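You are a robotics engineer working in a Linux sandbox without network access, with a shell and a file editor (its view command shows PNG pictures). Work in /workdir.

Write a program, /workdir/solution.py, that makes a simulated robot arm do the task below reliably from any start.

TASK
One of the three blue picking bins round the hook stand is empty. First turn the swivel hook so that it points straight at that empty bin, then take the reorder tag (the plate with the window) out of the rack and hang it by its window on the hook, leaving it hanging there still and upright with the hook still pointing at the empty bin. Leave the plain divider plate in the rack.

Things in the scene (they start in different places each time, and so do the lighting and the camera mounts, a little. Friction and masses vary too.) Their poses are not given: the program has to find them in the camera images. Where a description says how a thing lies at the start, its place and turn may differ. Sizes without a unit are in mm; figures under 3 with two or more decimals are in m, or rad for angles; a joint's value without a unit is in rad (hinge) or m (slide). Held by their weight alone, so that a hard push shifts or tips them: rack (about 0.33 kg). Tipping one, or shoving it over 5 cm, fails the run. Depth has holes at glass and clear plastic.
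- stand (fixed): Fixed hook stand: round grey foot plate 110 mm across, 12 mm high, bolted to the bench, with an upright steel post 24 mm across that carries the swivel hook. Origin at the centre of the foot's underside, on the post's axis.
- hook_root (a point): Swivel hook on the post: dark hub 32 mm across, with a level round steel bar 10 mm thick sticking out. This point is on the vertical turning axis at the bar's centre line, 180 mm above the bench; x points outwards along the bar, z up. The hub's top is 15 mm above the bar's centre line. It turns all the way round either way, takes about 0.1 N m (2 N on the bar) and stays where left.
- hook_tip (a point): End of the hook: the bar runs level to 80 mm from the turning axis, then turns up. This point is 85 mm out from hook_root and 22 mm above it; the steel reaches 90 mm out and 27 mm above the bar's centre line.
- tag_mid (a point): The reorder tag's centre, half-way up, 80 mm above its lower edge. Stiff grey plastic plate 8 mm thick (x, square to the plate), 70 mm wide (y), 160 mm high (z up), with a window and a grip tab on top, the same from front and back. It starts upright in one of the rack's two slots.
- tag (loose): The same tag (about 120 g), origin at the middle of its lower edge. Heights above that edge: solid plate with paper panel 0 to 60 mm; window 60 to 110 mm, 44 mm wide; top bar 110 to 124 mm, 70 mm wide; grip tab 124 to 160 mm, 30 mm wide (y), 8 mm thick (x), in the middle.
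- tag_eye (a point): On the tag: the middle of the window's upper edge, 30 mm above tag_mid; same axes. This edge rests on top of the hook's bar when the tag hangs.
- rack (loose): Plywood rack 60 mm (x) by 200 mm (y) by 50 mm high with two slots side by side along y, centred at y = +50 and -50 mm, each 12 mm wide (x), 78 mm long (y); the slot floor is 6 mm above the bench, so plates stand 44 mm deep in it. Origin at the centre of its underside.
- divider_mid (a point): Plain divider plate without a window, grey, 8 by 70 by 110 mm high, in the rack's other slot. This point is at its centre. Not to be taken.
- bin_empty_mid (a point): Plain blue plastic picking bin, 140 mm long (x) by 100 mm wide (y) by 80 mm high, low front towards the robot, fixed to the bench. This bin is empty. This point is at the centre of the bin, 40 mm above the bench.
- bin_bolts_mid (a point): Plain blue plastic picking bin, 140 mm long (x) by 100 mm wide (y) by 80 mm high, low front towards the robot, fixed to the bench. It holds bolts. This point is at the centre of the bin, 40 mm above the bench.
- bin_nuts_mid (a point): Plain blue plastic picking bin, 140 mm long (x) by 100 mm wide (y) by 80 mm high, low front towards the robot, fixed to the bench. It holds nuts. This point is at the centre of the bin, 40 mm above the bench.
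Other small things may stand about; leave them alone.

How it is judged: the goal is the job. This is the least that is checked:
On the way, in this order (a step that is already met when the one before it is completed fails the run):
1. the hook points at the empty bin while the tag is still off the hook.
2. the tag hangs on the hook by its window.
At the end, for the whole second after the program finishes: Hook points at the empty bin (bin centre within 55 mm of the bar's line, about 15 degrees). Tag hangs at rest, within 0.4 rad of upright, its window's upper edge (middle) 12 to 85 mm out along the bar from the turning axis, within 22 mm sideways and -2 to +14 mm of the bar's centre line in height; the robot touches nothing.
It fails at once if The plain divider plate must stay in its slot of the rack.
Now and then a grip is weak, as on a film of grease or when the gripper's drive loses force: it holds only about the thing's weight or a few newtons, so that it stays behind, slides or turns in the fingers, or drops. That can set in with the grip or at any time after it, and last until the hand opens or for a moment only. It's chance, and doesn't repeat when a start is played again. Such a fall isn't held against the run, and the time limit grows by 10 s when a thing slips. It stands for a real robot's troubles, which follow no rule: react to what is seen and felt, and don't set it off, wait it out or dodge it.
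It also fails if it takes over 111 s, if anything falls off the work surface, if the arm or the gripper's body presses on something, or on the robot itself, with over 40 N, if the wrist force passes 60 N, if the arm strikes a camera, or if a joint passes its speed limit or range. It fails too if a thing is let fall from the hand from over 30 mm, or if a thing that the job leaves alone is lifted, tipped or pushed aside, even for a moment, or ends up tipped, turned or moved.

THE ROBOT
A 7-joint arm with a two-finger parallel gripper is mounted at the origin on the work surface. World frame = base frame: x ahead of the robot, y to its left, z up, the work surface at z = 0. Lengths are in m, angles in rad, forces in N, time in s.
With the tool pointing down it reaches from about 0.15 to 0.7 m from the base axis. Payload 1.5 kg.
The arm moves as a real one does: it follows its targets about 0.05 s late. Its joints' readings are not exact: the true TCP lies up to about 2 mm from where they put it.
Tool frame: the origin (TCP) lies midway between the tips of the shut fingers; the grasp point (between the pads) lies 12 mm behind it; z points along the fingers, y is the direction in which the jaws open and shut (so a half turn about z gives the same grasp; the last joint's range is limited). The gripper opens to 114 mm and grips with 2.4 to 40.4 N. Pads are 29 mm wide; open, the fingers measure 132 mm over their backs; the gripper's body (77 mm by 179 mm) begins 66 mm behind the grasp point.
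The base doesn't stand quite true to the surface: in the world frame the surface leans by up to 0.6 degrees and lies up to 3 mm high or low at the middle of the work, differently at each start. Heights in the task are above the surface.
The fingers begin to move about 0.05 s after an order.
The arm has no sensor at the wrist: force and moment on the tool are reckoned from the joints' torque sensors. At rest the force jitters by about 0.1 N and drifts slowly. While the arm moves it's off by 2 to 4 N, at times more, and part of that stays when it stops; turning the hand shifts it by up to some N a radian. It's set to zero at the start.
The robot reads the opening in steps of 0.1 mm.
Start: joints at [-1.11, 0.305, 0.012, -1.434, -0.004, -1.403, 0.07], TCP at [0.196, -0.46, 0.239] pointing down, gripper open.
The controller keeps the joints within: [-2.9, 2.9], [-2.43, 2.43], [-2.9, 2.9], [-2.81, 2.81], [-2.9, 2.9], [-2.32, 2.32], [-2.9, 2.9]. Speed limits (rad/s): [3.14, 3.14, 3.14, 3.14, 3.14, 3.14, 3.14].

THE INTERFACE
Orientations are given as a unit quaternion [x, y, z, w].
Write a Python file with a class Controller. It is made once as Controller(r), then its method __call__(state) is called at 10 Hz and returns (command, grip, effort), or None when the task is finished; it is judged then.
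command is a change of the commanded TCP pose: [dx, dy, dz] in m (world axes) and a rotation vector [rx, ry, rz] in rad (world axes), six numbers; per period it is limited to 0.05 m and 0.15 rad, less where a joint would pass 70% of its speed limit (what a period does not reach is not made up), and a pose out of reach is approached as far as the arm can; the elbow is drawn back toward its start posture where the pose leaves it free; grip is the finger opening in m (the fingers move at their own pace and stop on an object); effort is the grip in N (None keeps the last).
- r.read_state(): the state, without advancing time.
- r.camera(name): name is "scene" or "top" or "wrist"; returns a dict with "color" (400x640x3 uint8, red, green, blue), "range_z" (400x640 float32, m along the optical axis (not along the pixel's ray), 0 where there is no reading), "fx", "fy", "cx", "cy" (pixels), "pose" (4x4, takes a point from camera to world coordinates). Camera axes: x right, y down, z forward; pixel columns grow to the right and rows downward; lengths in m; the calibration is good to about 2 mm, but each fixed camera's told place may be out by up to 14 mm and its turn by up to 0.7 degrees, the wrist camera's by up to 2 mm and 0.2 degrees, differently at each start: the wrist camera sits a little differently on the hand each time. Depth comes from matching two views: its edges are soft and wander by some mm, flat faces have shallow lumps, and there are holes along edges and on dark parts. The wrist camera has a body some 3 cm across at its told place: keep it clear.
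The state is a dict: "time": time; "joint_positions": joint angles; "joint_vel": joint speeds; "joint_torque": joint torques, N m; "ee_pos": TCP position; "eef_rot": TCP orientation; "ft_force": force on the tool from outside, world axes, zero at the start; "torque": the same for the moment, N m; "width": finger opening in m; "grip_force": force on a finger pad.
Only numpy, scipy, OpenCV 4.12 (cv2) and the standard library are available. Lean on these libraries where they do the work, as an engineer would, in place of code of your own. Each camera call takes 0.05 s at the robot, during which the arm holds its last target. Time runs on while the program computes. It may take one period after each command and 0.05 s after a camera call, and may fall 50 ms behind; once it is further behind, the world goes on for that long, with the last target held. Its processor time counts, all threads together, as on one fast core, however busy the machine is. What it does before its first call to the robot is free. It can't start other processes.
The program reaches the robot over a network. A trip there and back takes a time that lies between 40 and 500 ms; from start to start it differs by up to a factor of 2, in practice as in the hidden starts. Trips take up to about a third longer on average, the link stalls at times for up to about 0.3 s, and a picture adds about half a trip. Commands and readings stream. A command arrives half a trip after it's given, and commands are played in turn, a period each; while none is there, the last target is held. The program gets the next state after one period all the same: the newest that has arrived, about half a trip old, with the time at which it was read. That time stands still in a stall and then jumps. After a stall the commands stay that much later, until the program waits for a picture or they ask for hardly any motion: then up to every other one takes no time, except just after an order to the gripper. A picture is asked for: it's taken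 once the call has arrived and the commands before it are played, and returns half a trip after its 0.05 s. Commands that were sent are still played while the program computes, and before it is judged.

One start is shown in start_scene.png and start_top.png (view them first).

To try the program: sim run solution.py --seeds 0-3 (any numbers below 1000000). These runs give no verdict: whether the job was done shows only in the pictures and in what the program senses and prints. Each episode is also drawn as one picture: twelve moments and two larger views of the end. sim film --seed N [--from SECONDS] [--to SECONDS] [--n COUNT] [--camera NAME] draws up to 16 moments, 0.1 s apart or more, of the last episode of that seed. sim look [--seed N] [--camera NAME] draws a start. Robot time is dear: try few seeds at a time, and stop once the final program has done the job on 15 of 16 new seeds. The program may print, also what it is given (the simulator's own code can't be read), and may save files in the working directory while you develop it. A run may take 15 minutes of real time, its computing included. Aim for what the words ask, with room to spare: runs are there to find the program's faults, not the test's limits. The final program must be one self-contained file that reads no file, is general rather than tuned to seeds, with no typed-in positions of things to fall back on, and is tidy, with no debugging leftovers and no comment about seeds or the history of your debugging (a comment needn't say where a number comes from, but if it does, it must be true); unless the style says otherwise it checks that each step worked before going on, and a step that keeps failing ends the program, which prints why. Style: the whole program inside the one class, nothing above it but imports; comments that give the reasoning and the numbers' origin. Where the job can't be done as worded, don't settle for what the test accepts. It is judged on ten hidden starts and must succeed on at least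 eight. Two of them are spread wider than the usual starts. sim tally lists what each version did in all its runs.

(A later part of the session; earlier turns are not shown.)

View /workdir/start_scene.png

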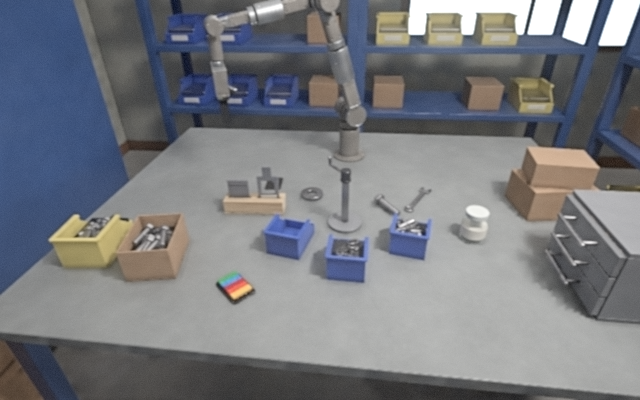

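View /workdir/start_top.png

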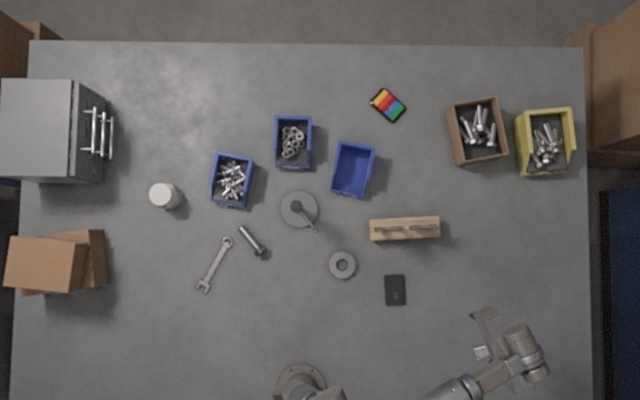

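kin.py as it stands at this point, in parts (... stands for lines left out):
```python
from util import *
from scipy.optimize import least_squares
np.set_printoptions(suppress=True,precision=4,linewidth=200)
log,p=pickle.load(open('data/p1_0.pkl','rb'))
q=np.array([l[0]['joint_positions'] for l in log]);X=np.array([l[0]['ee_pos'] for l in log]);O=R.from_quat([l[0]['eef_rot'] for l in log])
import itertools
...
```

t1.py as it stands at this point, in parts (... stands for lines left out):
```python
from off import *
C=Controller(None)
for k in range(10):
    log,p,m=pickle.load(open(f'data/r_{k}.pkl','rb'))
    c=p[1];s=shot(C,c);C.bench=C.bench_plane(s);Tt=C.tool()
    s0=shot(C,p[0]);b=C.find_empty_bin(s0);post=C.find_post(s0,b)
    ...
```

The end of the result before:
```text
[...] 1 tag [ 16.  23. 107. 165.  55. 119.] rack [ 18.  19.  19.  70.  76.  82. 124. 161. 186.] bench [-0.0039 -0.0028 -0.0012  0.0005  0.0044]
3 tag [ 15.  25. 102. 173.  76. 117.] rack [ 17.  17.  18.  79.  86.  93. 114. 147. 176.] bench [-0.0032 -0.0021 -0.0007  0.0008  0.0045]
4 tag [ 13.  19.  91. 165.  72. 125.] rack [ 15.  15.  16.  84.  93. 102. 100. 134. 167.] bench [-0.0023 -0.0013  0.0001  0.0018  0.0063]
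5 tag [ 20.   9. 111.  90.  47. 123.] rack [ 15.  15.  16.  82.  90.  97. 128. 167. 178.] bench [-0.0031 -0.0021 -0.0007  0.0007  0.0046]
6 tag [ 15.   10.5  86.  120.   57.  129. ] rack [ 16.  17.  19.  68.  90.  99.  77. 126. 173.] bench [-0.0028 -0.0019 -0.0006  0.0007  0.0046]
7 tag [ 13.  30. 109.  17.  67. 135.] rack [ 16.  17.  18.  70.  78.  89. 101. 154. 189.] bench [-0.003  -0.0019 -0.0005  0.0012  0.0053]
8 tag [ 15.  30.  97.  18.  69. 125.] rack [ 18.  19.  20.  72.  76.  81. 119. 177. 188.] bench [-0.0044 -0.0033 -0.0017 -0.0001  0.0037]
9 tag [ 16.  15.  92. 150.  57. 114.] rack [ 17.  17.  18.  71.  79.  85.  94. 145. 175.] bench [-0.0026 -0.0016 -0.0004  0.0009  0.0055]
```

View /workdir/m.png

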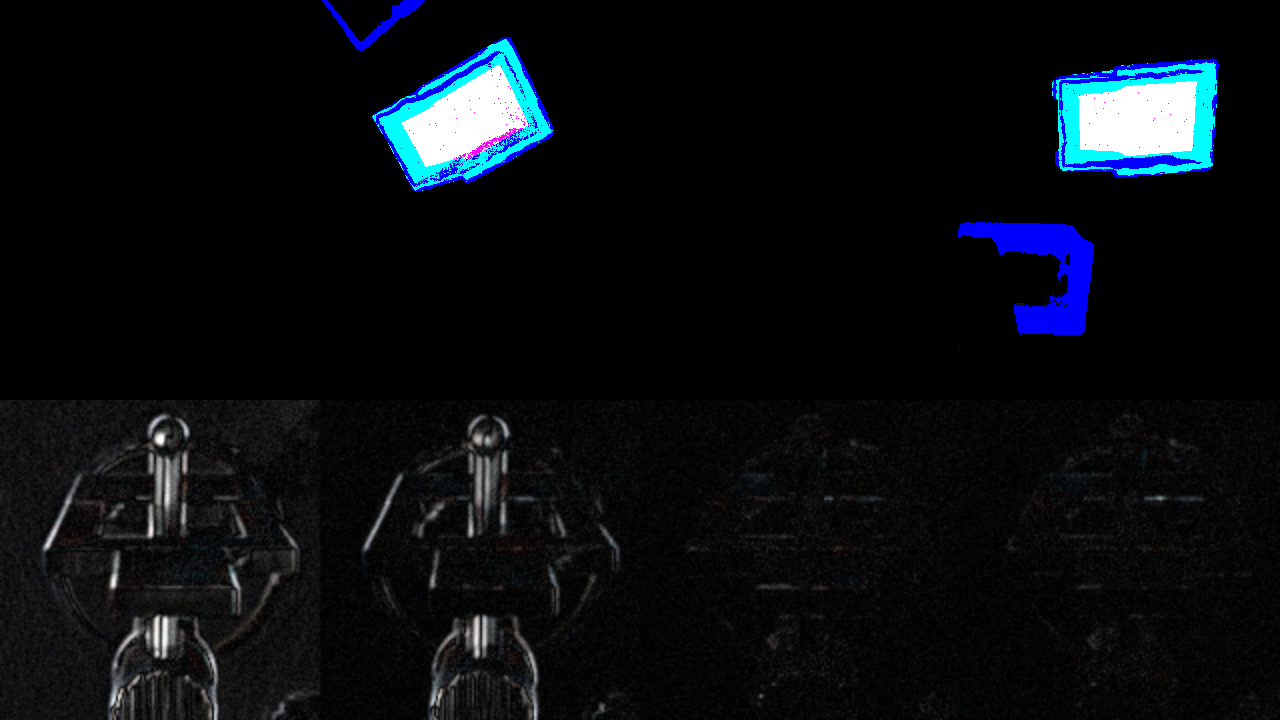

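```bash
cd /workdir; cp solution.py v1.py; cat > solution.py <<'E'
import cv2
import numpy as np
from scipy import ndimage
from scipy.optimize import least_squares
from scipy.spatial import cKDTree
from scipy.spatial.transform import Rotation


class Controller:
    """Turns the swivel hook to the empty bin and hangs the reorder tag on it.

    The fixed cameras are told up to some 30 mm wrong at the bench, so they only say where to
    look. Whatever is touched is measured by fitting its known shape to the wrist camera's depth.

    The hook is pushed round with the shut fingers. The tag is held by the two narrow edges of its
    tab: that centres it between the fingers and lets the wrist camera see its face in the hand.
    A tag that slips out is searched for, stood upright on the bench and taken again from above.

    The job is one generator that yields a command per period. Poses are 4x4 matrices, with the
    task's axes for tag, hook and rack; a "grasp" is the tool's pose in the tag's frame.
    """

    # Sizes from the task.
    EYE = 0.110             # window's upper edge above the tag's lower edge
    TAG_HEIGHT = 0.160
    TAB_WIDTH = 0.030
    TAG_WIDTH = 0.070
    BAR_RADIUS = 0.005
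    HALF_PAD = 0.0145
    FULL_OPENING = 0.114

    # The arm's links, fitted to its own joint and TCP readings.
    SHOULDER, UPPER_ARM, FOREARM, HAND = 0.202, 0.4384, 0.3718, 0.3193

    GRIP_AT = 0.130         # fingertips 6 mm above the tag's shoulders, 30 mm of tab between the pads
    GRIP_FORCE = 20.0       # ample for 1.2 N of weight, yet the tag gives before the wrist is overloaded
    FIRM_FORCE = 40.0       # a lying tag pulls on the pads with about 0.1 N m
    HANG_AT = 0.050         # middle of the level part of the bar
    THREAD_FROM = 0.112     # 18 mm between the tag's face and the end of the steel
    THREAD_EYE = 0.037      # the 50 mm window passes the 32 mm hook with 10 mm above and 8 mm below
    SAFE_HEIGHT = 0.27      # fingertips clear of the hook and of a tag hanging on it (0.235)
    AIM_TOLERANCE = np.radians(3)

    def __init__(self, r):
        self.robot = r
        self.state = None
        self.target = None                  # where the commands sent so far put the tool
        self.jaws = 0.0
        self.effort = self.GRIP_FORCE
        self.camera_error = np.zeros(3)     # of the wrist camera, in tool axes
        self.bench = self.bin = self.rack = self.hook = None
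        self.tall_things = None             # points from the top camera, for planning free paths
        self.views = []                     # points from the wide wrist pictures
        self.job = self.run()

    def __call__(self, state):
        self.state = state
        try:
            command = next(self.job, None)
        except RuntimeError as reason:
            self.say(f"giving up: {reason}")
            return None
        return None if command is None else (command, self.jaws, self.effort)

    def say(self, text):
        print(f"{self.state['time']:5.1f} s  {text}")

    # ------------------------------------------------------------------ the job

    def run(self):
        """Looks where the tag is and does what that calls for, until it hangs well."""
        self.target = self.tool()
        yield from self.survey()
        yield from self.aim_hook()
        view = self.view_of(self.rack)
        for _ in range(10):
            tag = yield from self.search(view)
            if self.hangs_well(tag):
                if abs(self.aim_error()) > 2 * self.AIM_TOLERANCE:
                    yield from self.aim_hook(radius=0.082)      # outside the hanging tag
                elif (yield from self.comes_to_rest(tag)):
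                    self.say(f"done: the tag hangs still, hook {np.degrees(self.aim_error()):+.1f} deg off the bin")
                    return
                view = self.view_of(self.hook @ self.pose((self.HANG_AT, 0, -self.EYE)))
            elif not self.on_hook(tag) and (self.tilt(tag) > 0.2 or self.under_hook(tag)):
                view = yield from self.recover(tag)
            elif not self.on_hook(tag) and abs(self.aim_error()) > 2 * self.AIM_TOLERANCE:
                yield from self.aim_hook()
                view = self.view_of(tag)
            else:
                view = yield from self.hang(tag)
        raise RuntimeError("the tag does not hang on the hook after ten steps")

    def survey(self):
        """Finds bin, stand and rack from above, then measures hook and bin with the wrist camera."""
        for _ in range(3):
            top = self.picture("top")
            centre, self.rack = self.find_empty_bin(top), self.find_rack(top)
            if centre is None or self.rack is None:
                continue
            post = self.find_post(top, centre)
            if post is None:    # the dark hub may leave only a hole in the depth from above
                post = self.find_post(self.picture("scene"), centre)
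            if post is not None:
                break
        else:
            raise RuntimeError("the fixed cameras do not show the empty bin, the stand and the rack")

        # The picture's long side lies from hub to bin, and both show beyond the fingertips.
        aim = self.heading(centre - post)
        yaw = self.across(aim, post)
        for height in (0.34, 0.38, 0.31):
            view = self.down(post + 0.06 * self.ray(aim) - 0.04 * self.ray(yaw) + [0, 0, height], yaw)
            yield from self.travel(self.raised(self.SAFE_HEIGHT), view)
            self.calibrate_on_fingers((yield from self.look()))
            shot = yield from self.look()
            self.bench = self.bench_plane(shot)
            self.hook, self.bin = self.find_hook(shot["points"], post), self.find_empty_bin(shot)
            if self.hook is not None and self.bin is not None:
                break
        else:
            raise RuntimeError("the wrist camera does not show the hook and the empty bin")
        self.views.append(shot["points"])

        # The bin, seen by both cameras, tells how far the top camera is out.
        shift = self.bin - centre
        self.rack[:3, 3] += shift
        height = self.height(self.bench_plane(top), top["xyz"])
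        tall = top["valid"] & (height > 0.03) & (height < 0.25)
        self.tall_things = np.c_[top["xyz"][tall][:, :2], height[tall]] + shift

    # ----------------------------------------------------------------- the hook

    def aim_error(self):
        return self.wrap(self.heading(self.bin - self.hook[:3, 3]) - self.heading(self.hook[:3, 0]))

    def aim_hook(self, radius=0.055):
        yield from self.turn_hook(self.heading(self.bin - self.hook[:3, 3]), self.AIM_TOLERANCE, radius)
        self.say(f"the hook points at the empty bin, {np.degrees(self.aim_error()):+.1f} deg off")

    def turn_hook(self, goal, tolerance, radius=0.055):
        """Pushes the bar round with the shut fingers, which pass between hub and upturned end.

        The hand keeps its yaw, so a half turn costs the last joint no range; the yaw is such that
        the fingers' flat side lies against the bar at the end. What a push misses by is added to
        the next one, since most of it is a steady error between camera and fingers.
        """
        lead = 0.0
        for _ in range(4):
            root, now = self.hook[:3, 3], self.heading(self.hook[:3, 0])
            turn = self.wrap(goal - now)
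            if abs(turn) < tolerance:
                return
            sense, yaw = np.sign(turn), self.across(goal, root)
            # The fingers come down with 9 mm between the bar and their corner, 18 mm from the TCP.
            first = now - sense * np.arcsin(0.032 / radius)
            last = now + turn + lead - sense * np.arcsin((self.HALF_PAD + self.BAR_RADIUS) / radius)
            arc = [self.down(root + radius * self.ray(a) - [0, 0, 0.012], yaw) for a in np.linspace(first, last, 25)]
            self.jaws = 0.0
            yield from self.travel(self.raised(self.SAFE_HEIGHT), self.lifted(arc[0], 0.08))
            yield from self.look()
            if (yield from self.move(arc[0], speed=0.12, force=12)):
                yield from self.move(*arc, speed=0.07, force=15)
            yield from self.wait(0.2)
            clear = self.pose(-sense * 0.008 * self.ray(goal + np.pi / 2)) @ self.target
            view = self.down(root + 0.035 * self.ray(goal) - 0.05 * self.ray(yaw) + [0, 0, 0.085], yaw)
            yield from self.travel(clear, self.lifted(clear, 0.085), view, speed=0.18)
            hook = self.find_hook((yield from self.look())["points"], root)
            if hook is None:
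                raise RuntimeError("lost sight of the hook")
            self.hook = hook
            miss = self.wrap(goal - self.heading(hook[:3, 0]))
            lead += miss if abs(miss) < 0.15 else 0.0
        if abs(miss) > 2 * tolerance:
            raise RuntimeError("the hook does not turn where it is pushed")

    def across(self, direction, place):
        """The yaw square to a direction that keeps the last joint nearest its middle."""
        azimuth = self.heading(place)
        return azimuth + self.wrap(direction + np.pi / 2 - azimuth, np.pi)

    def eye_on_hook(self, tag):
        return self.local(self.hook, self.world(tag, [0, 0, self.EYE]))

    def on_hook(self, tag):
        """Whether the bar passes through the window."""
        out, side, up = self.eye_on_hook(tag)
        return 0.01 < out < 0.095 and abs(side) < 0.024 and -0.005 < up < 0.048 and self.tilt(tag) < 0.7

    def hangs_well(self, tag):
        """The task's limits, drawn in by more than the measurement's error."""
        out, side, up = self.eye_on_hook(tag)
        return 0.018 < out < 0.078 and abs(side) < 0.013 and 0.001 < up < 0.011 and self.tilt(tag) < 0.25

    def under_hook(self, tag):
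        """Whether the hook is in the way of the hand, or of lifting the tag."""
        out, side, _ = self.local(self.hook, self.world(tag, [[0, 0, z] for z in np.linspace(0, 0.16, 9)])).T
        return bool(np.any((out > 0) & (out < 0.1) & (np.abs(side) < 0.05)))

    # ---------------------------------------------------------- hanging the tag

    def hang(self, tag):
        """Takes an upright tag and leaves it on the bar. Returns where to look for it next."""
        threaded = self.on_hook(tag)
        grasp = self.down((0, 0, self.GRIP_AT), 0)
        self.effort = self.GRIP_FORCE
        grasp = yield from self.pick(self.outward(tag, np.pi / 2), grasp, self.TAB_WIDTH + 0.026)
        if grasp is None:
            return self.view_of(tag)
        self.say("the tag is in the hand")
        if not threaded:
            grasp = yield from self.thread(grasp)
        if grasp is None:
            return None
        yield from self.move(self.eye_at(self.HANG_AT, self.BAR_RADIUS, grasp), speed=0.04, force=8)
        yield from self.wait(0.2)
        yield from self.release(self.TAB_WIDTH)
        return self.view_of(self.hook @ self.pose((self.HANG_AT, 0, -self.EYE)))

    def pick(self, tag, grasp, opening):
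        """Grips the tag and lifts it a little as a trial. Returns the grasp as seen, or None."""
        def backed(distance):
            return tag @ grasp @ self.pose((0, 0, -distance))

        self.jaws = opening
        yield from self.travel(self.above(backed(0.065), self.target[2, 3]), backed(0.065))
        closer = self.refine_tag((yield from self.look()), tag)
        tag = tag if closer is None else closer
        if not (yield from self.move(backed(0.04), backed(0), speed=0.08, force=10)):
            self.say("the fingers met something on the way to the tag")
            yield from self.move(backed(0.065), speed=0.08, force=40)
            return None
        yield from self.wait(0.2)
        self.jaws = 0.0
        yield from self.wait(0.6)

        # 20 mm leaves the tag in its slot, and between the pads if it stays behind.
        trial = 0.020
        free = yield from self.move(self.lifted(self.target, trial), speed=0.08, force=12)
        shot = yield from self.look()
        held = self.refine_tag(shot, self.lifted(tag, trial))
        if free and held is not None and self.holding() and self.state["grip_force"] > self.effort / 2:
            return np.linalg.inv(held) @ self.target
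        self.say("the grip does not hold: letting go to grip again")
        if self.holding():
            yield from self.move(backed(0), speed=0.06, force=8)
            self.jaws = opening
            yield from self.wait(0.5)
        yield from self.move(backed(0.065), speed=0.12, force=40)
        return None

    def eye_at(self, out, up, grasp):
        """The tool pose that holds the tag upright, its eye so far out along the bar and above it."""
        return self.outward(self.hook @ self.pose((out, 0, up - self.EYE)), 2.4) @ grasp

    def thread(self, grasp):
        """Carries the tag round the post and passes its window over the hook's end."""
        ready = self.eye_at(self.THREAD_FROM, self.THREAD_EYE, grasp)
        # 20 mm higher, the tag's lower edge (127 mm) passes over the divider (116 mm) and the bins.
        start = self.raised(ready[2, 3] + 0.02)
        if (yield from self.move(start, speed=0.2, carrying=True)):
            yield from self.move(*self.round_post(start, ready), ready, speed=0.25, carrying=True)

        for _ in range(4):
            _, grasp = yield from self.regard(grasp)
            if grasp is None:
                return None
            if self.tilt(grasp @ self.down((0, 0, 0), 0)) > 0.3:
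                break
            ready = self.eye_at(self.THREAD_FROM, self.THREAD_EYE, grasp)
            if np.linalg.norm((ready - self.target)[:3, 3]) > 0.02:
                yield from self.move(ready, speed=0.1, carrying=True)
                continue
            # Level until the tag is 10 mm past the upturned end, then part of the way down.
            yield from self.move(self.eye_at(0.106, self.THREAD_EYE, grasp), self.eye_at(0.062, self.THREAD_EYE, grasp),
                                 self.eye_at(self.HANG_AT, 0.025, grasp), speed=0.06, force=10, carrying=True)
            shot, grasp = yield from self.regard(grasp)
            if grasp is None:
                return None
            tag = self.target @ np.linalg.inv(grasp)
            self.refine_hook(shot, tag)
            if self.on_hook(tag) and self.eye_on_hook(tag)[0] < 0.07 and self.tilt(tag) < 0.35:
                return grasp
            self.say("the window missed the hook: backing out")
            yield from self.move(self.lifted(self.target, ready[2, 3] - self.target[2, 3]), ready,
                                 speed=0.06, force=20, carrying=True)
        self.say("the tag cannot be threaded as it is held")
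        yield from self.stand_up(grasp)
        return None

    def round_post(self, start, end):
        """Poses at the start's height that spiral in to 15 mm outside the end, clear of the hook."""
        a, b, root = self.coordinates(start), self.coordinates(end), self.hook[:3, 3]
        near = np.linalg.norm((b[:3] - root)[:2]) + 0.015
        far, first = np.linalg.norm((a[:3] - root)[:2]), self.heading(a[:3] - root)
        sweep = self.wrap(self.heading(b[:3] - root) - first)
        path = []
        for share in np.linspace(0, 1, 15):
            c = a + share * (b - a)
            c[:3] = root + (far + (near - far) * share) * self.ray(first + share * sweep)
            c[2] = a[2]
            path.append(self.from_coordinates(c))
        return path

    def regard(self, grasp, floor=0.09):
        """Measures how the tag lies in the hand now. The grasp is None if the tag is gone."""
        for _ in range(3):
            if not self.holding():
                self.say("the tag has slipped out of the hand")
                return None, None
            shot = yield from self.look()
            if self.holding():
                tag = self.tag_in_hand(shot, grasp, floor)
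                if tag is not None:
                    return shot, np.linalg.inv(tag) @ self.target
        raise RuntimeError("the hand holds something that does not look like the tag")

    def release(self, width):
        """Opens gradually, so that the tag is not jolted, and leaves upwards."""
        for self.jaws in width + np.array([0.001, 0.004, 0.012, 0.026, 0.026, 0.026]):
            yield np.zeros(6)
        yield from self.travel(self.lifted(self.target, 0.06), speed=0.12)

    def comes_to_rest(self, tag):
        """True once four pictures in a row, spaced unevenly against a swing, show the same pose."""
        still = 0
        for attempt in range(20):
            yield from self.wait(0.1 * (attempt % 3))
            shot = yield from self.look()
            before, tag = tag, self.find_upright_tag(shot)
            if tag is None or not self.on_hook(tag):
                return False
            # Fits of a resting tag scatter by about 0.01 rad.
            still = still + 1 if np.linalg.norm((tag - before)[:3, 2]) < 0.025 else 0
            if still == 3:
                return self.hangs_well(tag)
        return False

    # ------------------------------------------------------------ a dropped tag

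    def view_of(self, thing):
        """A tool pose from which the camera sees the face of an upright tag standing at a pose."""
        yaw = self.heading(self.outward(thing, np.pi / 2)[:3, 0])
        place = thing[:3, 3] + 0.015 * self.ray(yaw)
        place[2] = max(self.SAFE_HEIGHT, place[2] + self.TAG_HEIGHT + 0.05)
        return self.down(place, yaw)

    def search(self, view):
        """Returns the tag's pose, looking from the given view first and then widely round about."""
        last = self.target[:3, 3] if view is None else view[:3, 3]
        views = [] if view is None else [view]
        azimuth = self.heading(last)
        # A wide view covers about 0.7 by 0.4 m, and a falling tag ends within some 0.2 m.
        for out, side in ((0, 0), (0.15, 0), (-0.14, 0), (0, 0.2), (0, -0.2), (0.12, 0.2), (0.12, -0.2)):
            place = last + out * self.ray(azimuth) + side * self.ray(azimuth + np.pi / 2)
            bearing, reach = self.heading(place), np.clip(np.linalg.norm(place[:2]), 0.27, 0.63)
            views.append(self.down(reach * self.ray(bearing) + [0, 0, 0.33], bearing))
        for spot in views:
            yield from self.travel(self.raised(self.SAFE_HEIGHT), speed=0.25)
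            self.jaws = self.FULL_OPENING if spot is view else 0.0
            yield from self.travel(spot)
            shot = yield from self.look()
            self.views.append(shot["points"])
            tag = self.find_upright_tag(shot)
            if tag is None:
                tag = self.find_lying_tag(shot)
            # A falling tag may have knocked the hook round.
            points = shot["points"] if tag is None else self.without_tag(shot["points"], tag)
            hook = self.find_hook(points, self.hook[:3, 3])
            if hook is not None and np.linalg.norm((hook - self.hook)[:3, 3]) < 0.01 \
                    and np.linalg.norm((hook - self.hook)[:3, 0]) > self.AIM_TOLERANCE:
                self.hook = hook
            if tag is not None:
                return tag
        raise RuntimeError("the tag is nowhere to be seen")

    def recover(self, tag):
        """Picks up a fallen tag and stands it on the bench. Returns where to look for it next."""
        self.say(f"the tag has fallen and leans {np.degrees(self.tilt(tag)):.0f} deg from upright")
        centre = self.world(tag, [0, 0, 0.08])
        if self.under_hook(tag):
            bearing = self.heading(centre - self.hook[:3, 3])
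            side = np.sign(self.wrap(self.heading(self.hook[:3, 0]) - bearing))
            yield from self.turn_hook(bearing + side * 2.2, 0.3)

        # The surroundings, and the bench's height here, from straight above the tag.
        azimuth = self.heading(centre)
        self.jaws = 0.0
        place = np.clip(np.linalg.norm(centre[:2]) - 0.02, 0.27, 0.64) * self.ray(azimuth) + [0, 0, 0.3]
        yield from self.travel(self.raised(self.SAFE_HEIGHT), self.down(place, azimuth))
        shot = yield from self.look()
        self.views.append(shot["points"])
        self.bench = self.bench_plane(shot)
        tag = self.refine_tag(shot, tag)
        if tag is None:
            return None

        near = self.obstacles([shot["points"]], tag, 0.005, 0.003)
        everything = self.obstacles([*self.views, self.tall_things], tag, 0.015, 0.008)
        spots = self.bare_spots()
        for grasp, width in self.possible_grasps(tag, near):
            if self.plan_standing(self.lifted(tag @ grasp, 0.05), grasp, everything, spots) is not None:
                break
        else:
            raise RuntimeError("the tag lies where the hand cannot get a grip on it")
        self.effort = self.FIRM_FORCE
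        grasp = yield from self.pick(tag, grasp, width + 0.018)
        if grasp is None:
            return None
        # Up, and then a little away from the post, so that a tag leaning on it clears the hub.
        away = self.pose(0.012 * self.ray(self.heading(centre - self.hook[:3, 3])))
        yield from self.move(self.lifted(self.target, 0.015), away @ self.lifted(self.target, 0.03),
                             speed=0.1, force=15, carrying=True)
        return (yield from self.stand_up(grasp, everything))

    def stand_up(self, grasp, obstacles=None):
        """Stands the held tag on bare bench. It is 8 mm thick, so it must be upright within 3 deg."""
        if not self.holding():
            return None
        if obstacles is None:
            obstacles = self.obstacles([*self.views, self.tall_things], self.target @ np.linalg.inv(grasp), 0.015, 0.008)
        plan = self.plan_standing(self.target, grasp, obstacles, self.bare_spots())
        if plan is None:
            raise RuntimeError("there is no bare place within reach to stand the tag")
        spot, path = plan
        yield from self.move(*path, speed=0.25, turn=0.9, carrying=True)
        for gap in (0.02, 0.006):
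            _, grasp = yield from self.regard(grasp, floor=0.03)
            if grasp is None:
                return None
            yield from self.move(self.lifted(spot @ grasp, gap), speed=0.06, turn=0.4, carrying=True)
        # The height is known to some 5 mm, so the bench is felt for: slowly, as the force is read late.
        self.effort = self.GRIP_FORCE
        yield from self.look()
        if not (yield from self.move(self.lifted(spot @ grasp, -0.006), speed=0.005, force=5, carrying=True)):
            touch = self.tool()
            yield from self.look()
            yield from self.move(self.lifted(touch, 0.0003), speed=0.01)
        if not self.holding():
            return None
        yield from self.release(self.state["width"])
        self.say("the tag is set down upright")
        return self.view_of(spot)

    def possible_grasps(self, tag, obstacles):
        """Yields reachable, collision-free grasps across the tag's width, the most upright hand first.

        The fingers come from the tag's top end (slant 0) or square to a face (slant 90 deg), or in
        between, so that the hand is never below level once the tag is upright.
        """
        options = []
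        for height, width in ((0.129, self.TAB_WIDTH), (0.094, self.TAG_WIDTH)):
            for slant in np.radians(np.arange(0, 91, 15)):
                cos, sin = np.cos(slant), np.sin(slant)
                # The pad's leading corner goes this far past the tag's middle plane: 3 mm is 1 mm
                # short of the bench under a flat tag. Its other corner stays off the shoulders.
                for depth in (self.HALF_PAD, 0.008, 0.003):
                    rise = min((0.004 + depth) * np.tan(slant), 2 * self.HALF_PAD * sin) - self.HALF_PAD * sin
                    tips = self.pose((self.HALF_PAD * cos - depth, 0, height + rise), pitch=slant)
                    for face in (0, np.pi):
                        for camera_side in (0, np.pi):
                            grasp = self.pose(yaw=face) @ tips @ self.down((0, 0, 0), camera_side)
                            lean = np.arccos(np.clip(-(tag @ grasp)[2, 2], -1, 1))
                            if lean < 0.9:
                                options.append((lean + 0.3 * slant - 20 * depth + 15 * width, grasp, width))
        for _, grasp, width in sorted(options, key=lambda option: option[0]):
            tool = tag @ grasp
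            back = tool @ self.pose((0, 0, -0.065))
            poses = [tool, self.lifted(tool, 0.03), *self.steps([tool, back, self.above(back, 0.3)], 0.2, 2)]
            if all(self.reachable(T) and self.clear(T, self.hand_parts(width, width + 0.018), obstacles) for T in poses):
                yield grasp, width

    def bare_spots(self):
        """Places where the wrist camera has seen nothing but bench for 50 mm all round."""
        cell, size = 0.006, 300
        seen, taken = np.zeros((2, size, size), bool)
        for points in self.views:
            index = np.clip((points[:, :2] / cell + size / 2).astype(int), 0, size - 1) @ [size, 1]
            count = np.bincount(index, minlength=size ** 2).reshape(size, size)
            total = np.bincount(index, self.height(self.bench, points), size ** 2).reshape(size, size)
            seen |= count > 1
            taken |= (count > 1) & (np.abs(total) > 0.0035 * count)
        room = ndimage.distance_transform_edt(ndimage.binary_closing(seen) & ~taken) * cell
        spots = (np.argwhere(room[::5, ::5] > 0.05) * 5 + 0.5 - size / 2) * cell
        # The hook must be free to turn, and the standing tag easy to reach from above.
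        reach = np.linalg.norm(spots, axis=1)
        spots = spots[(reach > 0.3) & (reach < 0.6) & (np.linalg.norm(spots - self.hook[:2, 3], axis=1) > 0.17)]
        return np.c_[spots, spots @ self.bench[:2] + self.bench[2]]

    def plan_standing(self, start, grasp, obstacles, spots):
        """Returns the pose in which to stand the held tag and a free path to just above it, or None."""
        spots = spots[np.argsort(np.linalg.norm(spots - start[:3, 3], axis=1))]
        turns = [self.pose(yaw=yaw) for yaw in np.arange(16) * np.pi / 8]
        options = []
        for place in self.thin(spots, 30):
            for turn in turns:
                spot = turn.copy()
                spot[:3, 3] = place
                tool = spot @ grasp
                if self.reachable(tool):
                    spin = np.arccos(np.clip((np.trace(tool[:3, :3].T @ start[:3, :3]) - 1) / 2, -1, 1))
                    options.append((4 * np.linalg.norm((tool - start)[:3, 3]) + spin, spot))
        hand = self.hand_parts(0.0, self.FULL_OPENING)
        plate = [((0, 0, 0.08), (0.004, 0.035, 0.08), 0.012)]
        for _, spot in sorted(options, key=lambda option: option[0])[:60]:
            end = self.lifted(spot @ grasp, 0.04)
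            if not self.clear(spot @ grasp, hand, obstacles):
                continue
            for height in (0.22, 0.3, 0.39):
                path = [self.above(start, height), self.above(end, height), end]
                poses = list(self.steps(path, 0.2, 2))
                if all(map(self.reachable, poses)) and all(
                        self.clear(T, hand, obstacles) and self.clear(T @ np.linalg.inv(grasp), plate, obstacles)
                        for T in poses):
                    return spot, path
        return None

    def obstacles(self, clouds, tag, floor, voxel):
        """Points of all that stands on the bench, with the stand's hidden sides and without the tag."""
        points = np.vstack(clouds)
        points = points[self.height(self.bench, points) > floor]
        points = points[self.tag_distance(tag, points) > 0.003 + voxel / 2]
        # The hook may have turned since the pictures were taken, so its model takes its place.
        p = self.local(self.hook, points)
        points = self.voxels(points[(np.hypot(p[:, 0], p[:, 1]) > 0.11) | (p[:, 2] < -0.06)], voxel)
        post = [self.ray(a) * (0.016 if z > -0.017 else 0.012) + [0, 0, z]
                for a in np.arange(12) * np.pi / 6 for z in np.arange(0.015, -0.17, -0.005)]
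        bar = [(x, y, z) for x in np.arange(0.016, 0.091, 0.004) for y in (-0.005, 0.005)
               for z in (-0.005, 0.005, 0.027 if x > 0.075 else 0)]
        return np.vstack([points, self.world(self.hook, post), self.world(self.hook, bar)])

    def hand_parts(self, shut, opening):
        """Boxes round the hand in tool axes, as (centre, half size, clearance wanted)."""
        inner, outer = shut / 2, opening / 2 + 0.010
        fingers = [((0, side * (inner + outer) / 2, -0.039), (self.HALF_PAD, (outer - inner) / 2, 0.039), 0.0)
                   for side in (-1, 1)]
        body = ((0, 0, -0.134), (0.039, 0.090, 0.056), 0.008)
        camera = ((0.05, 0, -0.17), (0.035, 0.025, 0.025), 0.015)
        wrist = ((0, 0, -0.28), (0.06, 0.06, 0.10), 0.02)
        return [*fingers, body, camera, wrist]

    def clear(self, T, parts, obstacles):
        p = self.local(T, obstacles)
        for centre, half, margin in parts:
            lowest = self.height(self.bench, self.world(T, centre)) - np.abs(T[2, :3]) @ half
            if lowest < margin - 0.0015:
                return False
            inside = p[np.abs(p[:, 2] - centre[2]) < half[2] + margin, :2]
            if (np.abs(inside - centre[:2]) < np.add(half[:2], margin)).all(axis=1).sum() > 2:
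                return False
        return True

    # ------------------------------------------------------------------- vision

    def picture(self, name):
        shot = self.robot.camera(name)
        self.state = self.robot.read_state()
        if name == "wrist":
            shot["pose"] = self.pose(-self.tool()[:3, :3] @ self.camera_error) @ shot["pose"]
        z = shot["range_z"]
        v, u = np.indices(z.shape, np.float32)
        rays = np.dstack([(u - shot["cx"]) / shot["fx"] * z, (v - shot["cy"]) / shot["fy"] * z, z])
        shot["xyz"] = self.world(shot["pose"], rays)
        shot["valid"] = z > 0
        shot["hsv"] = cv2.cvtColor(shot["color"], cv2.COLOR_RGB2HSV)
        return shot

    def look(self):
        """A wrist picture with the arm at rest, without the hand and the smear along depth edges.

        A picture is taken only after all commands are played, so this is also the moment to set
        the target back to where the tool really is.
        """
        yield from self.wait(0.3)
        shot = self.picture("wrist")
        self.target = self.tool()
        z, kernel = shot["range_z"], np.ones((3, 3), np.uint8)
        step = cv2.dilate(z, kernel) - cv2.erode(np.where(shot["valid"], z, np.float32(9)), kernel)
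        x, y, z = np.moveaxis(self.local(self.target, shot["xyz"]), 2, 0)
        body = (z < -0.055) & (np.abs(x) < 0.06)
        fingers = (z < 0.007) & (np.abs(x) < 0.022) & (np.abs(np.abs(y) - self.state["width"] / 2 - 0.006) < 0.011)
        shot["valid"] &= (step < 0.010) & ~body & ~fingers
        shot["points"] = shot["xyz"][shot["valid"]]
        shot["grey"] = shot["valid"] & ~self.blue(shot, 110) & ~self.wood(shot, 65)
        return shot

    def calibrate_on_fingers(self, shot):
        """The shut fingers show by how much the wrist camera is out across the tool axis."""
        p = self.local(self.target, shot["xyz"][shot["range_z"] > 0])
        p = p[(np.abs(p[:, 2] + 0.025) < 0.02) & (np.abs(p[:, 1]) < 0.02) & (np.abs(p[:, 0] - self.HALF_PAD) < 0.006)]
        if len(p) > 300 and self.state["width"] < 0.003:
            self.camera_error += [np.median(p[:, 0]) - self.HALF_PAD, np.percentile(p[:, 1], [3, 97]).mean(), 0]

    @staticmethod
    def blue(shot, saturation):
        return cv2.inRange(shot["hsv"], (100, saturation, 15), (130, 255, 255)) > 0

    @staticmethod
    def wood(shot, saturation):
        return cv2.inRange(shot["hsv"], (5, saturation, 40), (30, 255, 255)) > 0

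    def bench_plane(self, shot):
        """The bench as z = a x + b y + c, fitted in ever narrower bands to shed what lies on it."""
        p = shot["xyz"][shot["valid"]]
        p = self.thin(p[(np.abs(p[:, 2]) < 0.05) & (np.hypot(p[:, 0], p[:, 1]) < 0.9) & (p[:, 0] > 0.1)], 4000)
        terms = np.c_[p[:, :2], np.ones(len(p))]
        plane = np.array([0, 0, np.median(p[:, 2])])
        for band in (0.015, 0.008, 0.005, 0.003):
            near = np.abs(terms @ plane - p[:, 2]) < band
            plane = np.linalg.lstsq(terms[near], p[near, 2], rcond=None)[0]
        return plane

    @staticmethod
    def blobs(shot, mask, least=8):
        labels, _ = ndimage.label(mask & shot["valid"], np.ones((3, 3)))
        for index, window in enumerate(ndimage.find_objects(labels), 1):
            member = labels[window] == index
            if member.sum() >= least:
                yield shot["xyz"][window][member]

    def find_empty_bin(self, shot):
        """Only the empty bin shows its floor, so only it holds a blue disc 50 mm across."""
        xyz, valid = shot["xyz"], shot["valid"]
        height = self.height(self.bench_plane(shot), xyz)
        on_bench = valid & (np.abs(height - 0.04) < 0.06) & (np.hypot(xyz[..., 0], xyz[..., 1]) < 1.05)
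        blue = self.blue(shot, 80) & (cv2.dilate(on_bench.astype(np.uint8), np.ones((9, 9), np.uint8)) > 0)
        inside = cv2.distanceTransform(blue.astype(np.uint8), cv2.DIST_L2, 5)
        pixel = shot["pose"][2, 3] / shot["fx"]
        labels, count = ndimage.label(inside > 0.025 / pixel)
        if count == 0:
            return None
        core = labels == labels.flat[np.argmax(inside)]
        near = cv2.distanceTransform((~core).astype(np.uint8), cv2.DIST_L2, 5) < 0.04 / pixel
        # The walls alone: at the rim the colour bleeds onto the bench behind.
        walls = xyz[near & blue & on_bench & (height > 0.015)]
        if len(walls) < 50:
            return None
        centre, long, short, _ = self.rectangle(walls)
        return centre if abs(long - 0.14) < 0.035 and abs(short - 0.10) < 0.035 else None

    def find_post(self, shot, bin_centre):
        """The stand is the one slim thing near the bins that is about 0.2 m high."""
        plane = self.bench_plane(shot)
        best = []
        for points in self.blobs(shot, self.height(plane, shot["xyz"]) > 0.13):
            centre, long, _, _ = self.rectangle(points)
            top = self.height(plane, points).max()
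            if long < 0.14 and 0.17 < top < 0.23 and np.linalg.norm(centre - bin_centre) < 0.33:
                best = max(best, points, key=len)
        return np.r_[np.median(best[:, :2], axis=0), 0] if len(best) else None

    def find_rack(self, shot):
        """The wood-coloured top, 50 mm up, whose outline is nearest to 200 by 60 mm."""
        height = self.height(self.bench_plane(shot), shot["xyz"])
        found = []
        for points in self.blobs(shot, self.wood(shot, 30) & (height > 0.03) & (height < 0.075)):
            centre, long, short, angle = self.rectangle(points)
            if np.linalg.norm(centre) < 0.8:
                found.append((abs(long - 0.2) + abs(short - 0.06), *centre, angle))
        if not found or min(found)[0] > 0.05:
            return None
        _, *centre, angle = min(found)
        return self.pose(centre, angle + np.pi / 2)

    def fit(self, start, residuals, freedoms):
        """Moves a pose (x, y, z, yaw, pitch, roll: the first few) onto the points.

        Returns the pose and the share of the points that lie within 2 mm of the shape.
        """
        def moved(x):
            return start @ self.pose(x[:3], *x[3:])

        result = least_squares(lambda x: residuals(moved(x)), np.zeros(freedoms), loss="soft_l1", f_scale=0.001,
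                               x_scale=[1, 1, 1, 15, 15, 15][:freedoms], max_nfev=25, ftol=1e-3)
        return moved(result.x), np.mean(np.abs(result.fun) < 0.002)

    def fit_hook(self, points, start, anchor=0.0):
        """The anchor holds the hub near its start, for pictures in which little of it shows."""
        p = self.local(start, points)
        points = self.thin(points[(np.hypot(p[:, 0], p[:, 1]) < 0.1) & (np.abs(p[:, 2] - 0.008) < 0.025)])
        if len(points) < 60:
            return None
        hook, share = self.fit(start, lambda T: np.r_[self.hook_distance(T, points), anchor * (T - start)[:3, 3]], 4)
        return hook if share > 0.6 else None

    def find_hook(self, points, near):
        """The hub is the densest patch at the height of its top; the bar is what sticks out of it."""
        height = self.height(self.bench, points)
        points = points[(height > 0.172) & (height < 0.215) & (np.linalg.norm((points - near)[:, :2], axis=1) < 0.16)]
        cap = self.thin(points[np.abs(self.height(self.bench, points) - 0.195) < 0.004], 300)
        if len(cap) < 30:
            return None
        close = np.linalg.norm(cap[:, None] - cap, axis=2) < 0.02
        hub = cap[close[close.sum(axis=1).argmax()]].mean(axis=0)
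        out = np.linalg.norm((points - hub)[:, :2], axis=1)
        bar = points[(out > 0.03) & (out < 0.095)]
        if len(bar) < 30:
            return None
        return self.fit_hook(points, self.pose(hub - [0, 0, 0.015], self.heading(np.median(bar, axis=0) - hub)))

    def refine_hook(self, shot, tag):
        """Measures the bar in the same picture as the held tag, so that the camera's error cancels."""
        hook = self.fit_hook(self.without_tag(shot["points"], tag), self.hook, anchor=2.0)
        self.hook = self.hook if hook is None else hook

    def without_tag(self, points, tag):
        points = points[self.height(self.bench, points) > 0.15]
        return points[self.tag_distance(tag, points) > 0.006]

    def fit_tag(self, shot, points, start, least_share=0.75):
        """Fits the tag to points. Only the face towards the camera counts, as the other cannot be seen."""
        points = self.thin(points[self.hook_distance(self.hook, points) > 0.004])
        if len(points) < 100:
            return None
        side = np.sign(self.local(start, shot["pose"][:3, 3])[0])

        def residuals(eye):
            x, y, z = self.local(eye, points).T
            return self.box(side * x - 0.004, self.tag_outline(y, z + self.EYE))

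        eye, share = self.fit(start @ self.pose((0, 0, self.EYE)), residuals, 6)
        tag = eye @ self.pose((0, 0, -self.EYE))
        return tag if share > least_share and self.tag_shows(shot, tag) else None

    def tag_shows(self, shot, tag):
        """Whether the picture has a surface where this pose puts the tag, and does not see through it."""
        side = np.sign(self.local(tag, shot["pose"][:3, 3])[0])
        y, z = np.mgrid[-0.032:0.033:0.004, 0.003:0.16:0.004].reshape(2, -1)
        face = np.c_[np.full(len(y), side * 0.004), y, z][self.tag_outline(y, z) < -0.002]
        seen, valid, beyond = self.seen_at(shot, self.world(tag, face))
        there = valid & (self.tag_distance(tag, seen) < 0.003)
        missing = valid & ~there & (beyond > 0.004)
        return there.mean() > 0.1 and missing.sum() < 0.2 * there.sum()

    def seen_at(self, shot, points):
        """What the pixel of each point shows, whether that is a reading, and how much further off it is."""
        x, y, z = self.local(shot["pose"], points).T
        u, v = np.rint([x / z * shot["fx"] + shot["cx"], y / z * shot["fy"] + shot["cy"]]).astype(int)
        rows, columns = shot["valid"].shape
        within = (z > 0) & (u >= 0) & (u < columns) & (v >= 0) & (v < rows)
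        u, v = u * within, v * within
        return shot["xyz"][v, u], within & shot["valid"][v, u], shot["range_z"][v, u] - z

    def refine_tag(self, shot, tag):
        """Fits the tag near a pose; None if it is not there within several mm."""
        points = shot["xyz"][shot["grey"]]
        points = points[(np.abs(self.local(tag, points) - [0, 0, 0.08]) < [0.014, 0.043, 0.088]).all(axis=1)]
        points = points[self.height(self.bench, points) > 0.005]
        for gate in (0.008, 0.004):
            tag = self.fit_tag(shot, points[self.tag_distance(tag, points) < gate], tag, 0.6)
            if tag is None:
                break
        return tag

    def tag_in_hand(self, shot, grasp, floor):
        """Fits the held tag, allowing for its having slid down or swung between the pads."""
        points = shot["points"]
        x, y, z = self.local(self.target, points).T
        points = points[(np.abs(y) < 0.045) & (np.hypot(x, z) < 0.17) & (self.height(self.bench, points) > floor)]
        post = np.linalg.norm((points - self.hook[:3, 3])[:, :2], axis=1) < 0.02
        points = points[~post]
        for swing in (0, 0.3, -0.3, 0.7, -0.7):
            for slide in (0, 0.015):
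                start = self.lifted(self.target @ self.pose(pitch=swing) @ np.linalg.inv(grasp), -slide)
                tag = self.fit_tag(shot, points[self.tag_distance(start, points) < 0.02], start)
                if tag is not None:
                    return tag
        return None

    def find_upright_tag(self, shot):
        """A tag that stands or hangs: a slim thing whose top is higher than the divider's."""
        height = self.height(self.bench, shot["xyz"])
        high = shot["valid"] & (height > 0.135) & (height < 0.27)
        high[high] = self.hook_distance(self.hook, shot["xyz"][high]) > 0.006
        upper = shot["xyz"][shot["grey"] & (height > 0.06)]
        for blob in sorted(self.blobs(shot, high, 40), key=len, reverse=True):
            if self.rectangle(blob)[1] > 0.1:
                continue
            top = np.percentile(blob[:, 2], 95)
            tab = np.median(blob[blob[:, 2] > top - 0.01], axis=0)
            points = upper[(np.linalg.norm((upper - tab)[:, :2], axis=1) < 0.045) & (upper[:, 2] > top - 0.095)]
            points = points[self.hook_distance(self.hook, points) > 0.006]
            if len(points) < 100:
                continue
            along = np.linalg.eigh(np.cov(points[:, :2].T))[1][:, 1]
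            start = self.pose((*tab[:2], top - self.TAG_HEIGHT), self.heading(along) + np.pi / 2)
            tag = self.fit_tag(shot, points, start)
            if tag is not None:
                return tag
        return None

    def find_lying_tag(self, shot):
        """A tag in any pose: its outline is sought in every flat grey patch above the bench."""
        height = self.height(self.bench, shot["xyz"])
        points = self.voxels(shot["xyz"][shot["grey"] & (height > 0.005) & (height < 0.25)], 0.003)
        if len(points) < 200:
            return None
        tree, unused, matches = cKDTree(points), np.ones(len(points), bool), []
        for seed in np.random.default_rng(0).permutation(len(points))[:300]:
            patch = points[tree.query_ball_point(points[seed], 0.013)]
            if not unused[seed] or len(patch) < 35 or np.linalg.eigvalsh(np.cov(patch.T))[0] > 0.0012 ** 2:
                continue
            for reach in (0.03, 0.06, 0.1):
                centre, axes = patch.mean(axis=0), np.linalg.eigh(np.cov(patch.T))[1]
                flat = (np.abs((points - centre) @ axes[:, 0]) < 0.002) & (np.linalg.norm(points - centre, axis=1) < reach)
                patch = points[flat]
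            unused &= ~flat
            if len(patch) > 250 and len(matches) < 20:      # a third of the tag's face
                matches.append(self.match_outline(shot, points[seed], patch))
        for score, tag in sorted(matches, key=lambda match: -match[0])[:3]:
            tag = self.refine_tag(shot, tag) if score > 0.45 else None
            if tag is not None:
                return tag
        return None

    def match_outline(self, shot, seed, patch):
        """The best pose of the tag with its face in a patch's plane, and a score of at most 1."""
        cell, centre, axes = 0.003, patch.mean(axis=0), np.linalg.eigh(np.cov(patch.T))[1]
        normal = axes[:, 0] * np.sign(axes[:, 0] @ (shot["pose"][:3, 3] - centre))
        plane = self.pose(seed - normal * ((seed - centre) @ normal))
        plane[:3, :3] = np.c_[normal, axes[:, 2], np.cross(normal, axes[:, 2])]
        # +1 where the plane is seen, -1 where the camera sees through it, 0 where it is hidden.
        grid = np.mgrid[-64:65, -64:65].reshape(2, -1).T * cell
        seen, valid, _ = self.seen_at(shot, self.world(plane, np.c_[np.zeros(len(grid)), grid]))
        offset = self.local(plane, seen)[:, 0]
        evidence = (valid * (1.0 * (np.abs(offset) < 0.002) - (offset < -0.0035))).reshape(129, 129).astype(np.float32)
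        best = (-np.inf, None)
        for angle, template in self.templates(cell):
            _, score, _, (column, row) = cv2.minMaxLoc(cv2.matchTemplate(evidence, template, cv2.TM_CCORR))
            if score > best[0]:
                best = (score, ((-0.004, (row - 32) * cell, (column - 32) * cell), 0, 0, angle))
        return best[0], plane @ self.pose(*best[1]) @ self.pose((0, 0, -self.TAG_HEIGHT / 2))

    def templates(self, cell):
        """The tag's face at every 6 deg: half the weight on the plate, half against its window and rim."""
        a, b = np.mgrid[-32:33, -32:33] * cell
        for angle in np.radians(np.arange(0, 360, 6)):
            cos, sin = np.cos(angle), np.sin(angle)
            distance = self.tag_outline(a * cos + b * sin, b * cos - a * sin + self.TAG_HEIGHT / 2)
            plate, rim = distance < -0.001, (distance > 0.002) & (distance < 0.012)
            yield angle, (plate / plate.sum() - rim / rim.sum()).astype(np.float32) / 2

    # ------------------------------------------------------------------- motion

    def tool(self):
        T = self.pose(self.state["ee_pos"])
        T[:3, :3] = Rotation.from_quat(self.state["eef_rot"]).as_matrix()
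        return T

    def holding(self):
        return self.state["width"] > 0.005      # less than the tag's thickness

    def posture(self, T):
        """Base angle, the elbow bend's cosine and the three wrist angles, with the elbow straight up."""
        x, y, z = T[:3, 3] - self.HAND * T[:3, 2]
        azimuth, out, up = np.arctan2(y, x), np.hypot(x, y), z - self.SHOULDER
        elbow = (out ** 2 + up ** 2 - self.UPPER_ARM ** 2 - self.FOREARM ** 2) / (2 * self.UPPER_ARM * self.FOREARM)
        bend = np.arccos(np.clip(elbow, -1, 1))
        forearm = np.arctan2(out, up) + np.arctan2(self.UPPER_ARM * np.sin(bend), self.FOREARM + self.UPPER_ARM * np.cos(bend))
        wrist = self.pose(yaw=azimuth, pitch=forearm)[:3, :3].T @ T[:3, :3]
        return (azimuth, elbow, np.arctan2(wrist[1, 2], wrist[0, 2]), np.arccos(np.clip(wrist[2, 2], -1, 1)),
                np.arctan2(-wrist[2, 1], wrist[2, 0]))

    def reachable(self, T):
        """Inside the joints' ranges with a margin, away from a straight wrist or arm, and off the base."""
        azimuth, elbow, swivel, bend, spin = self.posture(T)
        return (abs(azimuth) < 2.0 and -0.65 < elbow < 0.92 and abs(swivel) < 2.0 and 0.5 < bend < 2.15
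                and abs(spin) < 2.7 and np.linalg.norm((T[:3, 3] - self.HAND * T[:3, 2])[:2]) > 0.24)

    def coordinates(self, T):
        """Position, swing from straight down and yaw, in which paths are straight lines.

        Of the yaws a full turn apart it takes the one that the last joint can get to.
        """
        axis = np.array([T[1, 2], -T[0, 2], 0])
        swing = axis * np.arctan2(np.linalg.norm(axis), -T[2, 2]) / (np.linalg.norm(axis) + 1e-12)
        yaw = self.heading(cv2.Rodrigues(swing)[0].T @ T[:3, 0])
        azimuth, _, _, _, spin = self.posture(T)
        return np.r_[T[:3, 3], swing[:2], azimuth - spin + self.wrap(yaw - azimuth + spin)]

    def from_coordinates(self, c):
        T = self.down(c[:3], c[5])
        T[:3, :3] = cv2.Rodrigues(np.array([c[3], c[4], 0.0]))[0] @ T[:3, :3]
        return T

    def steps(self, poses, speed, turn):
        """One pose per period along a path, taking three periods to gather speed and three to stop."""
        path = np.array([self.coordinates(T) for T in poses])
        legs = np.diff(path, axis=0)
        seconds = np.maximum(np.linalg.norm(legs[:, :3], axis=1) / speed, np.linalg.norm(legs[:, 3:], axis=1) / turn)
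        marks = np.r_[0, np.cumsum(seconds + 1e-9)]
        count = np.arange(1, int(np.ceil(marks[-1] * 10)) + 4) if marks[-1] > 0.005 else np.ones(1)
        pace = np.minimum(np.minimum(count, count[::-1]), 4)
        for mark in np.cumsum(pace) / pace.sum() * marks[-1]:
            yield self.from_coordinates([np.interp(mark, marks, column) for column in path.T])

    def move(self, *poses, speed=0.35, turn=1.1, force=20.0, carrying=False):
        """Follows a path. Stops, and returns False, if the force changes too much or the tag is gone."""
        rest = self.state["ft_force"]
        for T in self.steps([self.target, *poses], speed, turn):
            if np.linalg.norm(self.state["ft_force"] - rest) > force or (carrying and not self.holding()):
                return False
            before, self.target = self.target, T
            yield np.r_[(T - before)[:3, 3], Rotation.from_matrix(T[:3, :3] @ before[:3, :3].T).as_rotvec()]
        return True

    def travel(self, *poses, **limits):
        if not (yield from self.move(*poses, force=25.0, **limits)):
            raise RuntimeError("the hand met something on a path that should be free")

    @staticmethod
    def wait(seconds):
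        for _ in range(round(seconds * 10)):
            yield np.zeros(6)

    def raised(self, height):
        return self.above(self.target, height)

    def above(self, T, height):
        return self.lifted(T, max(0.0, height - T[2, 3]))

    def lifted(self, T, distance):
        return self.pose((0, 0, distance)) @ T

    def outward(self, tag, limit):
        """The tag is the same from front and back: turn it if its x is further than this from outwards."""
        turned = abs(self.wrap(self.heading(tag[:3, 0]) - self.heading(tag[:3, 3]))) > limit
        return tag @ self.pose(yaw=np.pi) if turned else tag

    # ----------------------------------------------------------------- geometry

    def tag_outline(self, y, z):
        """Signed distance from the outline of the tag's face."""
        y = np.abs(y)
        plate = self.box(y - self.TAG_WIDTH / 2, np.abs(z - 0.062) - 0.062)
        tab = self.box(y - self.TAB_WIDTH / 2, np.abs(z - 0.100) - 0.060)
        window = self.box(y - 0.022, np.abs(z - 0.085) - 0.025)
        return np.maximum(np.minimum(plate, tab), -window)

    def tag_distance(self, tag, points):
        x, y, z = self.local(tag, points).T
        return self.box(np.abs(x) - 0.004, self.tag_outline(y, z))

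    def hook_distance(self, hook, points):
        """Signed distance from the hub (taken down to the bench), the bar and its upturned end."""
        p = self.local(hook, points)
        distance = self.box(np.hypot(p[:, 0], p[:, 1]) - 0.016, p[:, 2] - 0.015)
        for start, span in np.array([[[0, 0, 0], [0.080, 0, 0]], [[0.080, 0, 0], [0.005, 0, 0.022]]]):
            along = np.clip((p - start) @ span / (span @ span), 0, 1)
            distance = np.minimum(distance, np.linalg.norm(p - start - along[:, None] * span, axis=1) - self.BAR_RADIUS)
        return distance

    @staticmethod
    def box(*excess):
        """Signed distance from a box, given how far a point is outside each pair of its faces."""
        excess = np.array(excess)
        return np.sqrt((np.maximum(excess, 0) ** 2).sum(axis=0)) + np.minimum(excess.max(axis=0), 0)

    @staticmethod
    def rectangle(points):
        """Centre, length, width and direction of the least rectangle round points seen from above."""
        centre, (a, b), angle = cv2.minAreaRect(points[:, :2].astype(np.float32))
        return np.r_[centre, 0], max(a, b), min(a, b), np.radians(angle) + (0 if a > b else np.pi / 2)

    @staticmethod
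    def voxels(points, size):
        keys = np.floor(points / size).astype(np.int64) @ [1 << 32, 1 << 16, 1]
        return points[np.unique(keys, return_index=True)[1]]

    @staticmethod
    def thin(points, count=700):
        return points[::len(points) // count + 1]

    @staticmethod
    def height(plane, points):
        return points[..., 2] - points[..., :2] @ plane[:2] - plane[2]

    @staticmethod
    def pose(position=(0, 0, 0), yaw=0.0, pitch=0.0, roll=0.0):
        T = np.eye(4)
        T[:3, :3] = Rotation.from_euler("ZYX", [yaw, pitch, roll]).as_matrix()
        T[:3, 3] = position
        return T

    def down(self, position, yaw):
        """The tool pointing down, with the camera's side towards yaw."""
        return self.pose(position, yaw, 0, np.pi)

    @staticmethod
    def local(T, points):
        return (points - T[:3, 3]) @ T[:3, :3]

    @staticmethod
    def world(T, points):
        return np.asarray(points) @ T[:3, :3].T + T[:3, 3]

    @staticmethod
    def tilt(T):
        return np.arccos(np.clip(T[2, 2], -1, 1))

    @staticmethod
    def wrap(angle, period=2 * np.pi):
        return (angle + period / 2) % period - period / 2

    @staticmethod
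    def heading(vector):
        return np.arctan2(vector[1], vector[0])

    @staticmethod
    def ray(angle):
        return np.array([np.cos(angle), np.sin(angle), 0.0])
E
cat > t3.py <<'E'
from off import *
import time
C=Controller(None)
log,p=pickle.load(open('data/p1_0.pkl','rb'))
for n in ('rack3','hub3','k1','k2'):
    C.state=p[n]['st'];T=C.tool();print(np.array(C.posture(T)),C.state['joint_positions'],abs(C.from_coordinates(C.coordinates(T))-T).max(),C.coordinates(T))
def tm(f,*a):
    t=time.process_time();o=f(*a);return o,round(time.process_time()-t,2)
for k in range(10):
    C=Controller(None)
    log,p,m=pickle.load(open(f'data/r_{k}.pkl','rb'))
    s0=shot(C,p[0]);b=C.find_empty_bin(s0);post=C.find_post(s0,b);rack=C.find_rack(s0)
    C.calibrate_on_fingers(shot(C,p[1]));s=shot(C,p[1]);C.bench=C.bench_plane(s);C.hook=C.find_hook(s['points'],post);bb=C.find_empty_bin(s)
    print(k,C.camera_error,b-post,(bb-C.hook[:3,3])[:2],rack[:2,3],'lying',tm(C.find_lying_tag,s))
    if len(p)<6: continue
    o=3 if k==9 else 0
    C.hook=C.find_hook(shot(C,p[2+o])['points'],post)
    T,t=tm(C.find_upright_tag,shot(C,p[3+o]));T=C.outward(T,np.pi/2);print('  rack',C.world(T,[0,0,.13]),C.heading(T[:3,0]),T[:2,2],t)
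    T,t=tm(C.refine_tag,shot(C,p[4+o]),T);print('  close',C.world(T,[0,0,.13]),C.heading(T[:3,0]),T[:2,2],t)
    H,t=tm(C.refine_tag,shot(C,p[5+o]),C.lifted(T,.025))
    if H is None: print('  not held');continue
    g=np.linalg.inv(H)@C.target;print('  held',g[:3,3],g[:2,2],t)
    for i in (6,7,8):
        s=shot(C,p[i+o]);H,t=tm(C.tag_in_hand,s,g,.09);g=np.linalg.inv(H)@C.target
        if i==7: C.refine_hook(s,H)
        print('  hand',g[:3,3],g[:2,2],C.eye_on_hook(H),t)
    for i in (9,10):
        s=shot(C,p[i+o]);H,t=tm(C.find_upright_tag,s);h=C.find_hook(C.without_tag(s['points'],H),post);print('  hung',C.eye_on_hook(H),H[:2,2],C.hangs_well(H),np.linalg.norm((h-C.hook)[:3,0]).round(3),t)
E
OMP_NUM_THREADS=1 python3 t3.py
```

```text
[-0.3819  0.773  -0.2435  1.9083 -0.6596] [-0.403   0.8293  0.1831 -0.7492 -0.3423 -1.9075 -0.5472] 9.477973961224961e-13 [ 0.5344 -0.293   0.203  -0.0989  0.3803  0.233 ]
[ 0.0162  0.169   0.0046  1.4528 -1.4813] [-0.0113  0.2624  0.1255 -1.4237 -0.0287 -1.4515 -1.3838] 7.657928111082235e-13 [ 0.4932  0.0094  0.2621  0.0047 -0.0056  1.4969]
[-0.3643 -0.2929  0.5997  1.0501 -1.05  ] [-0.1199 -0.1923 -0.1129 -1.8114  0.505  -1.0196 -0.8876] 8.284484209752918e-13 [ 0.4472 -0.0032  0.3521  0.333  -0.6216  0.4936]
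[-0.5528  0.3601  0.4302  2.0064  0.8486] [-0.492   0.3573 -0.0068 -1.1636  0.4625 -2.0195  0.9223] 8.789635685957364e-13 [ 0.3983 -0.1039  0.3516  0.5725  0.1634 -1.3029]
0 [-0.0018 -0.0003  0.    ] [0.1018 0.1805 0.    ] [0.0996 0.1799] [ 0.4738 -0.2071] lying (None, 0.58)
  rack [ 0.4582 -0.16    0.1325] 0.0103375971754686 [-0.0033 -0.0108] 0.03
  close [ 0.4583 -0.1602  0.1325] -0.00690367059429778 [-0.0022 -0.0063] 0.04
  held [-0.0028  0.0006  0.1294] [ 0.0026 -0.0043] 0.05
  hand [-0.0036  0.0007  0.1295] [-0.0002  0.0058] [0.1174 0.0021 0.0368] 0.02
  hand [-0.0025  0.0009  0.1293] [0.002  0.0005] [ 0.0489 -0.0016  0.0252] 0.03
  hand [-0.0029  0.0003  0.1292] [ 0.0016 -0.005 ] [ 0.0508 -0.0012  0.0052] 0.02
Traceback (most recent call last):
  File "/workdir/t3.py", line 28, in <module>
    s=shot(C,p[i+o]);H,t=tm(C.find_upright_tag,s);h=C.find_hook(C.without_tag(s['points'],H),post);print('  hung',C.eye_on_hook(H),H[:2,2],C.hangs_well(H),np.linalg.norm((h-C.hook)[:3,0]).round(3),t)
                                                                ~~~~~~~~~~~~~^^^^^^^^^^^^^^^
  File "/workdir/solution.py", line 708, in without_tag
    return points[self.tag_distance(tag, points) > 0.006]
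                  ~~~~~~~~~~~~~~~~~^^^^^^^^^^^^^
  File "/workdir/solution.py", line 941, in tag_distance
    x, y, z = self.local(tag, points).T
              ~~~~~~~~~~^^^^^^^^^^^^^
  File "/workdir/solution.py", line 991, in local
    return (points - T[:3, 3]) @ T[:3, :3]
                     ~^^^^^^^
TypeError: 'NoneType' object is not subscriptable
```

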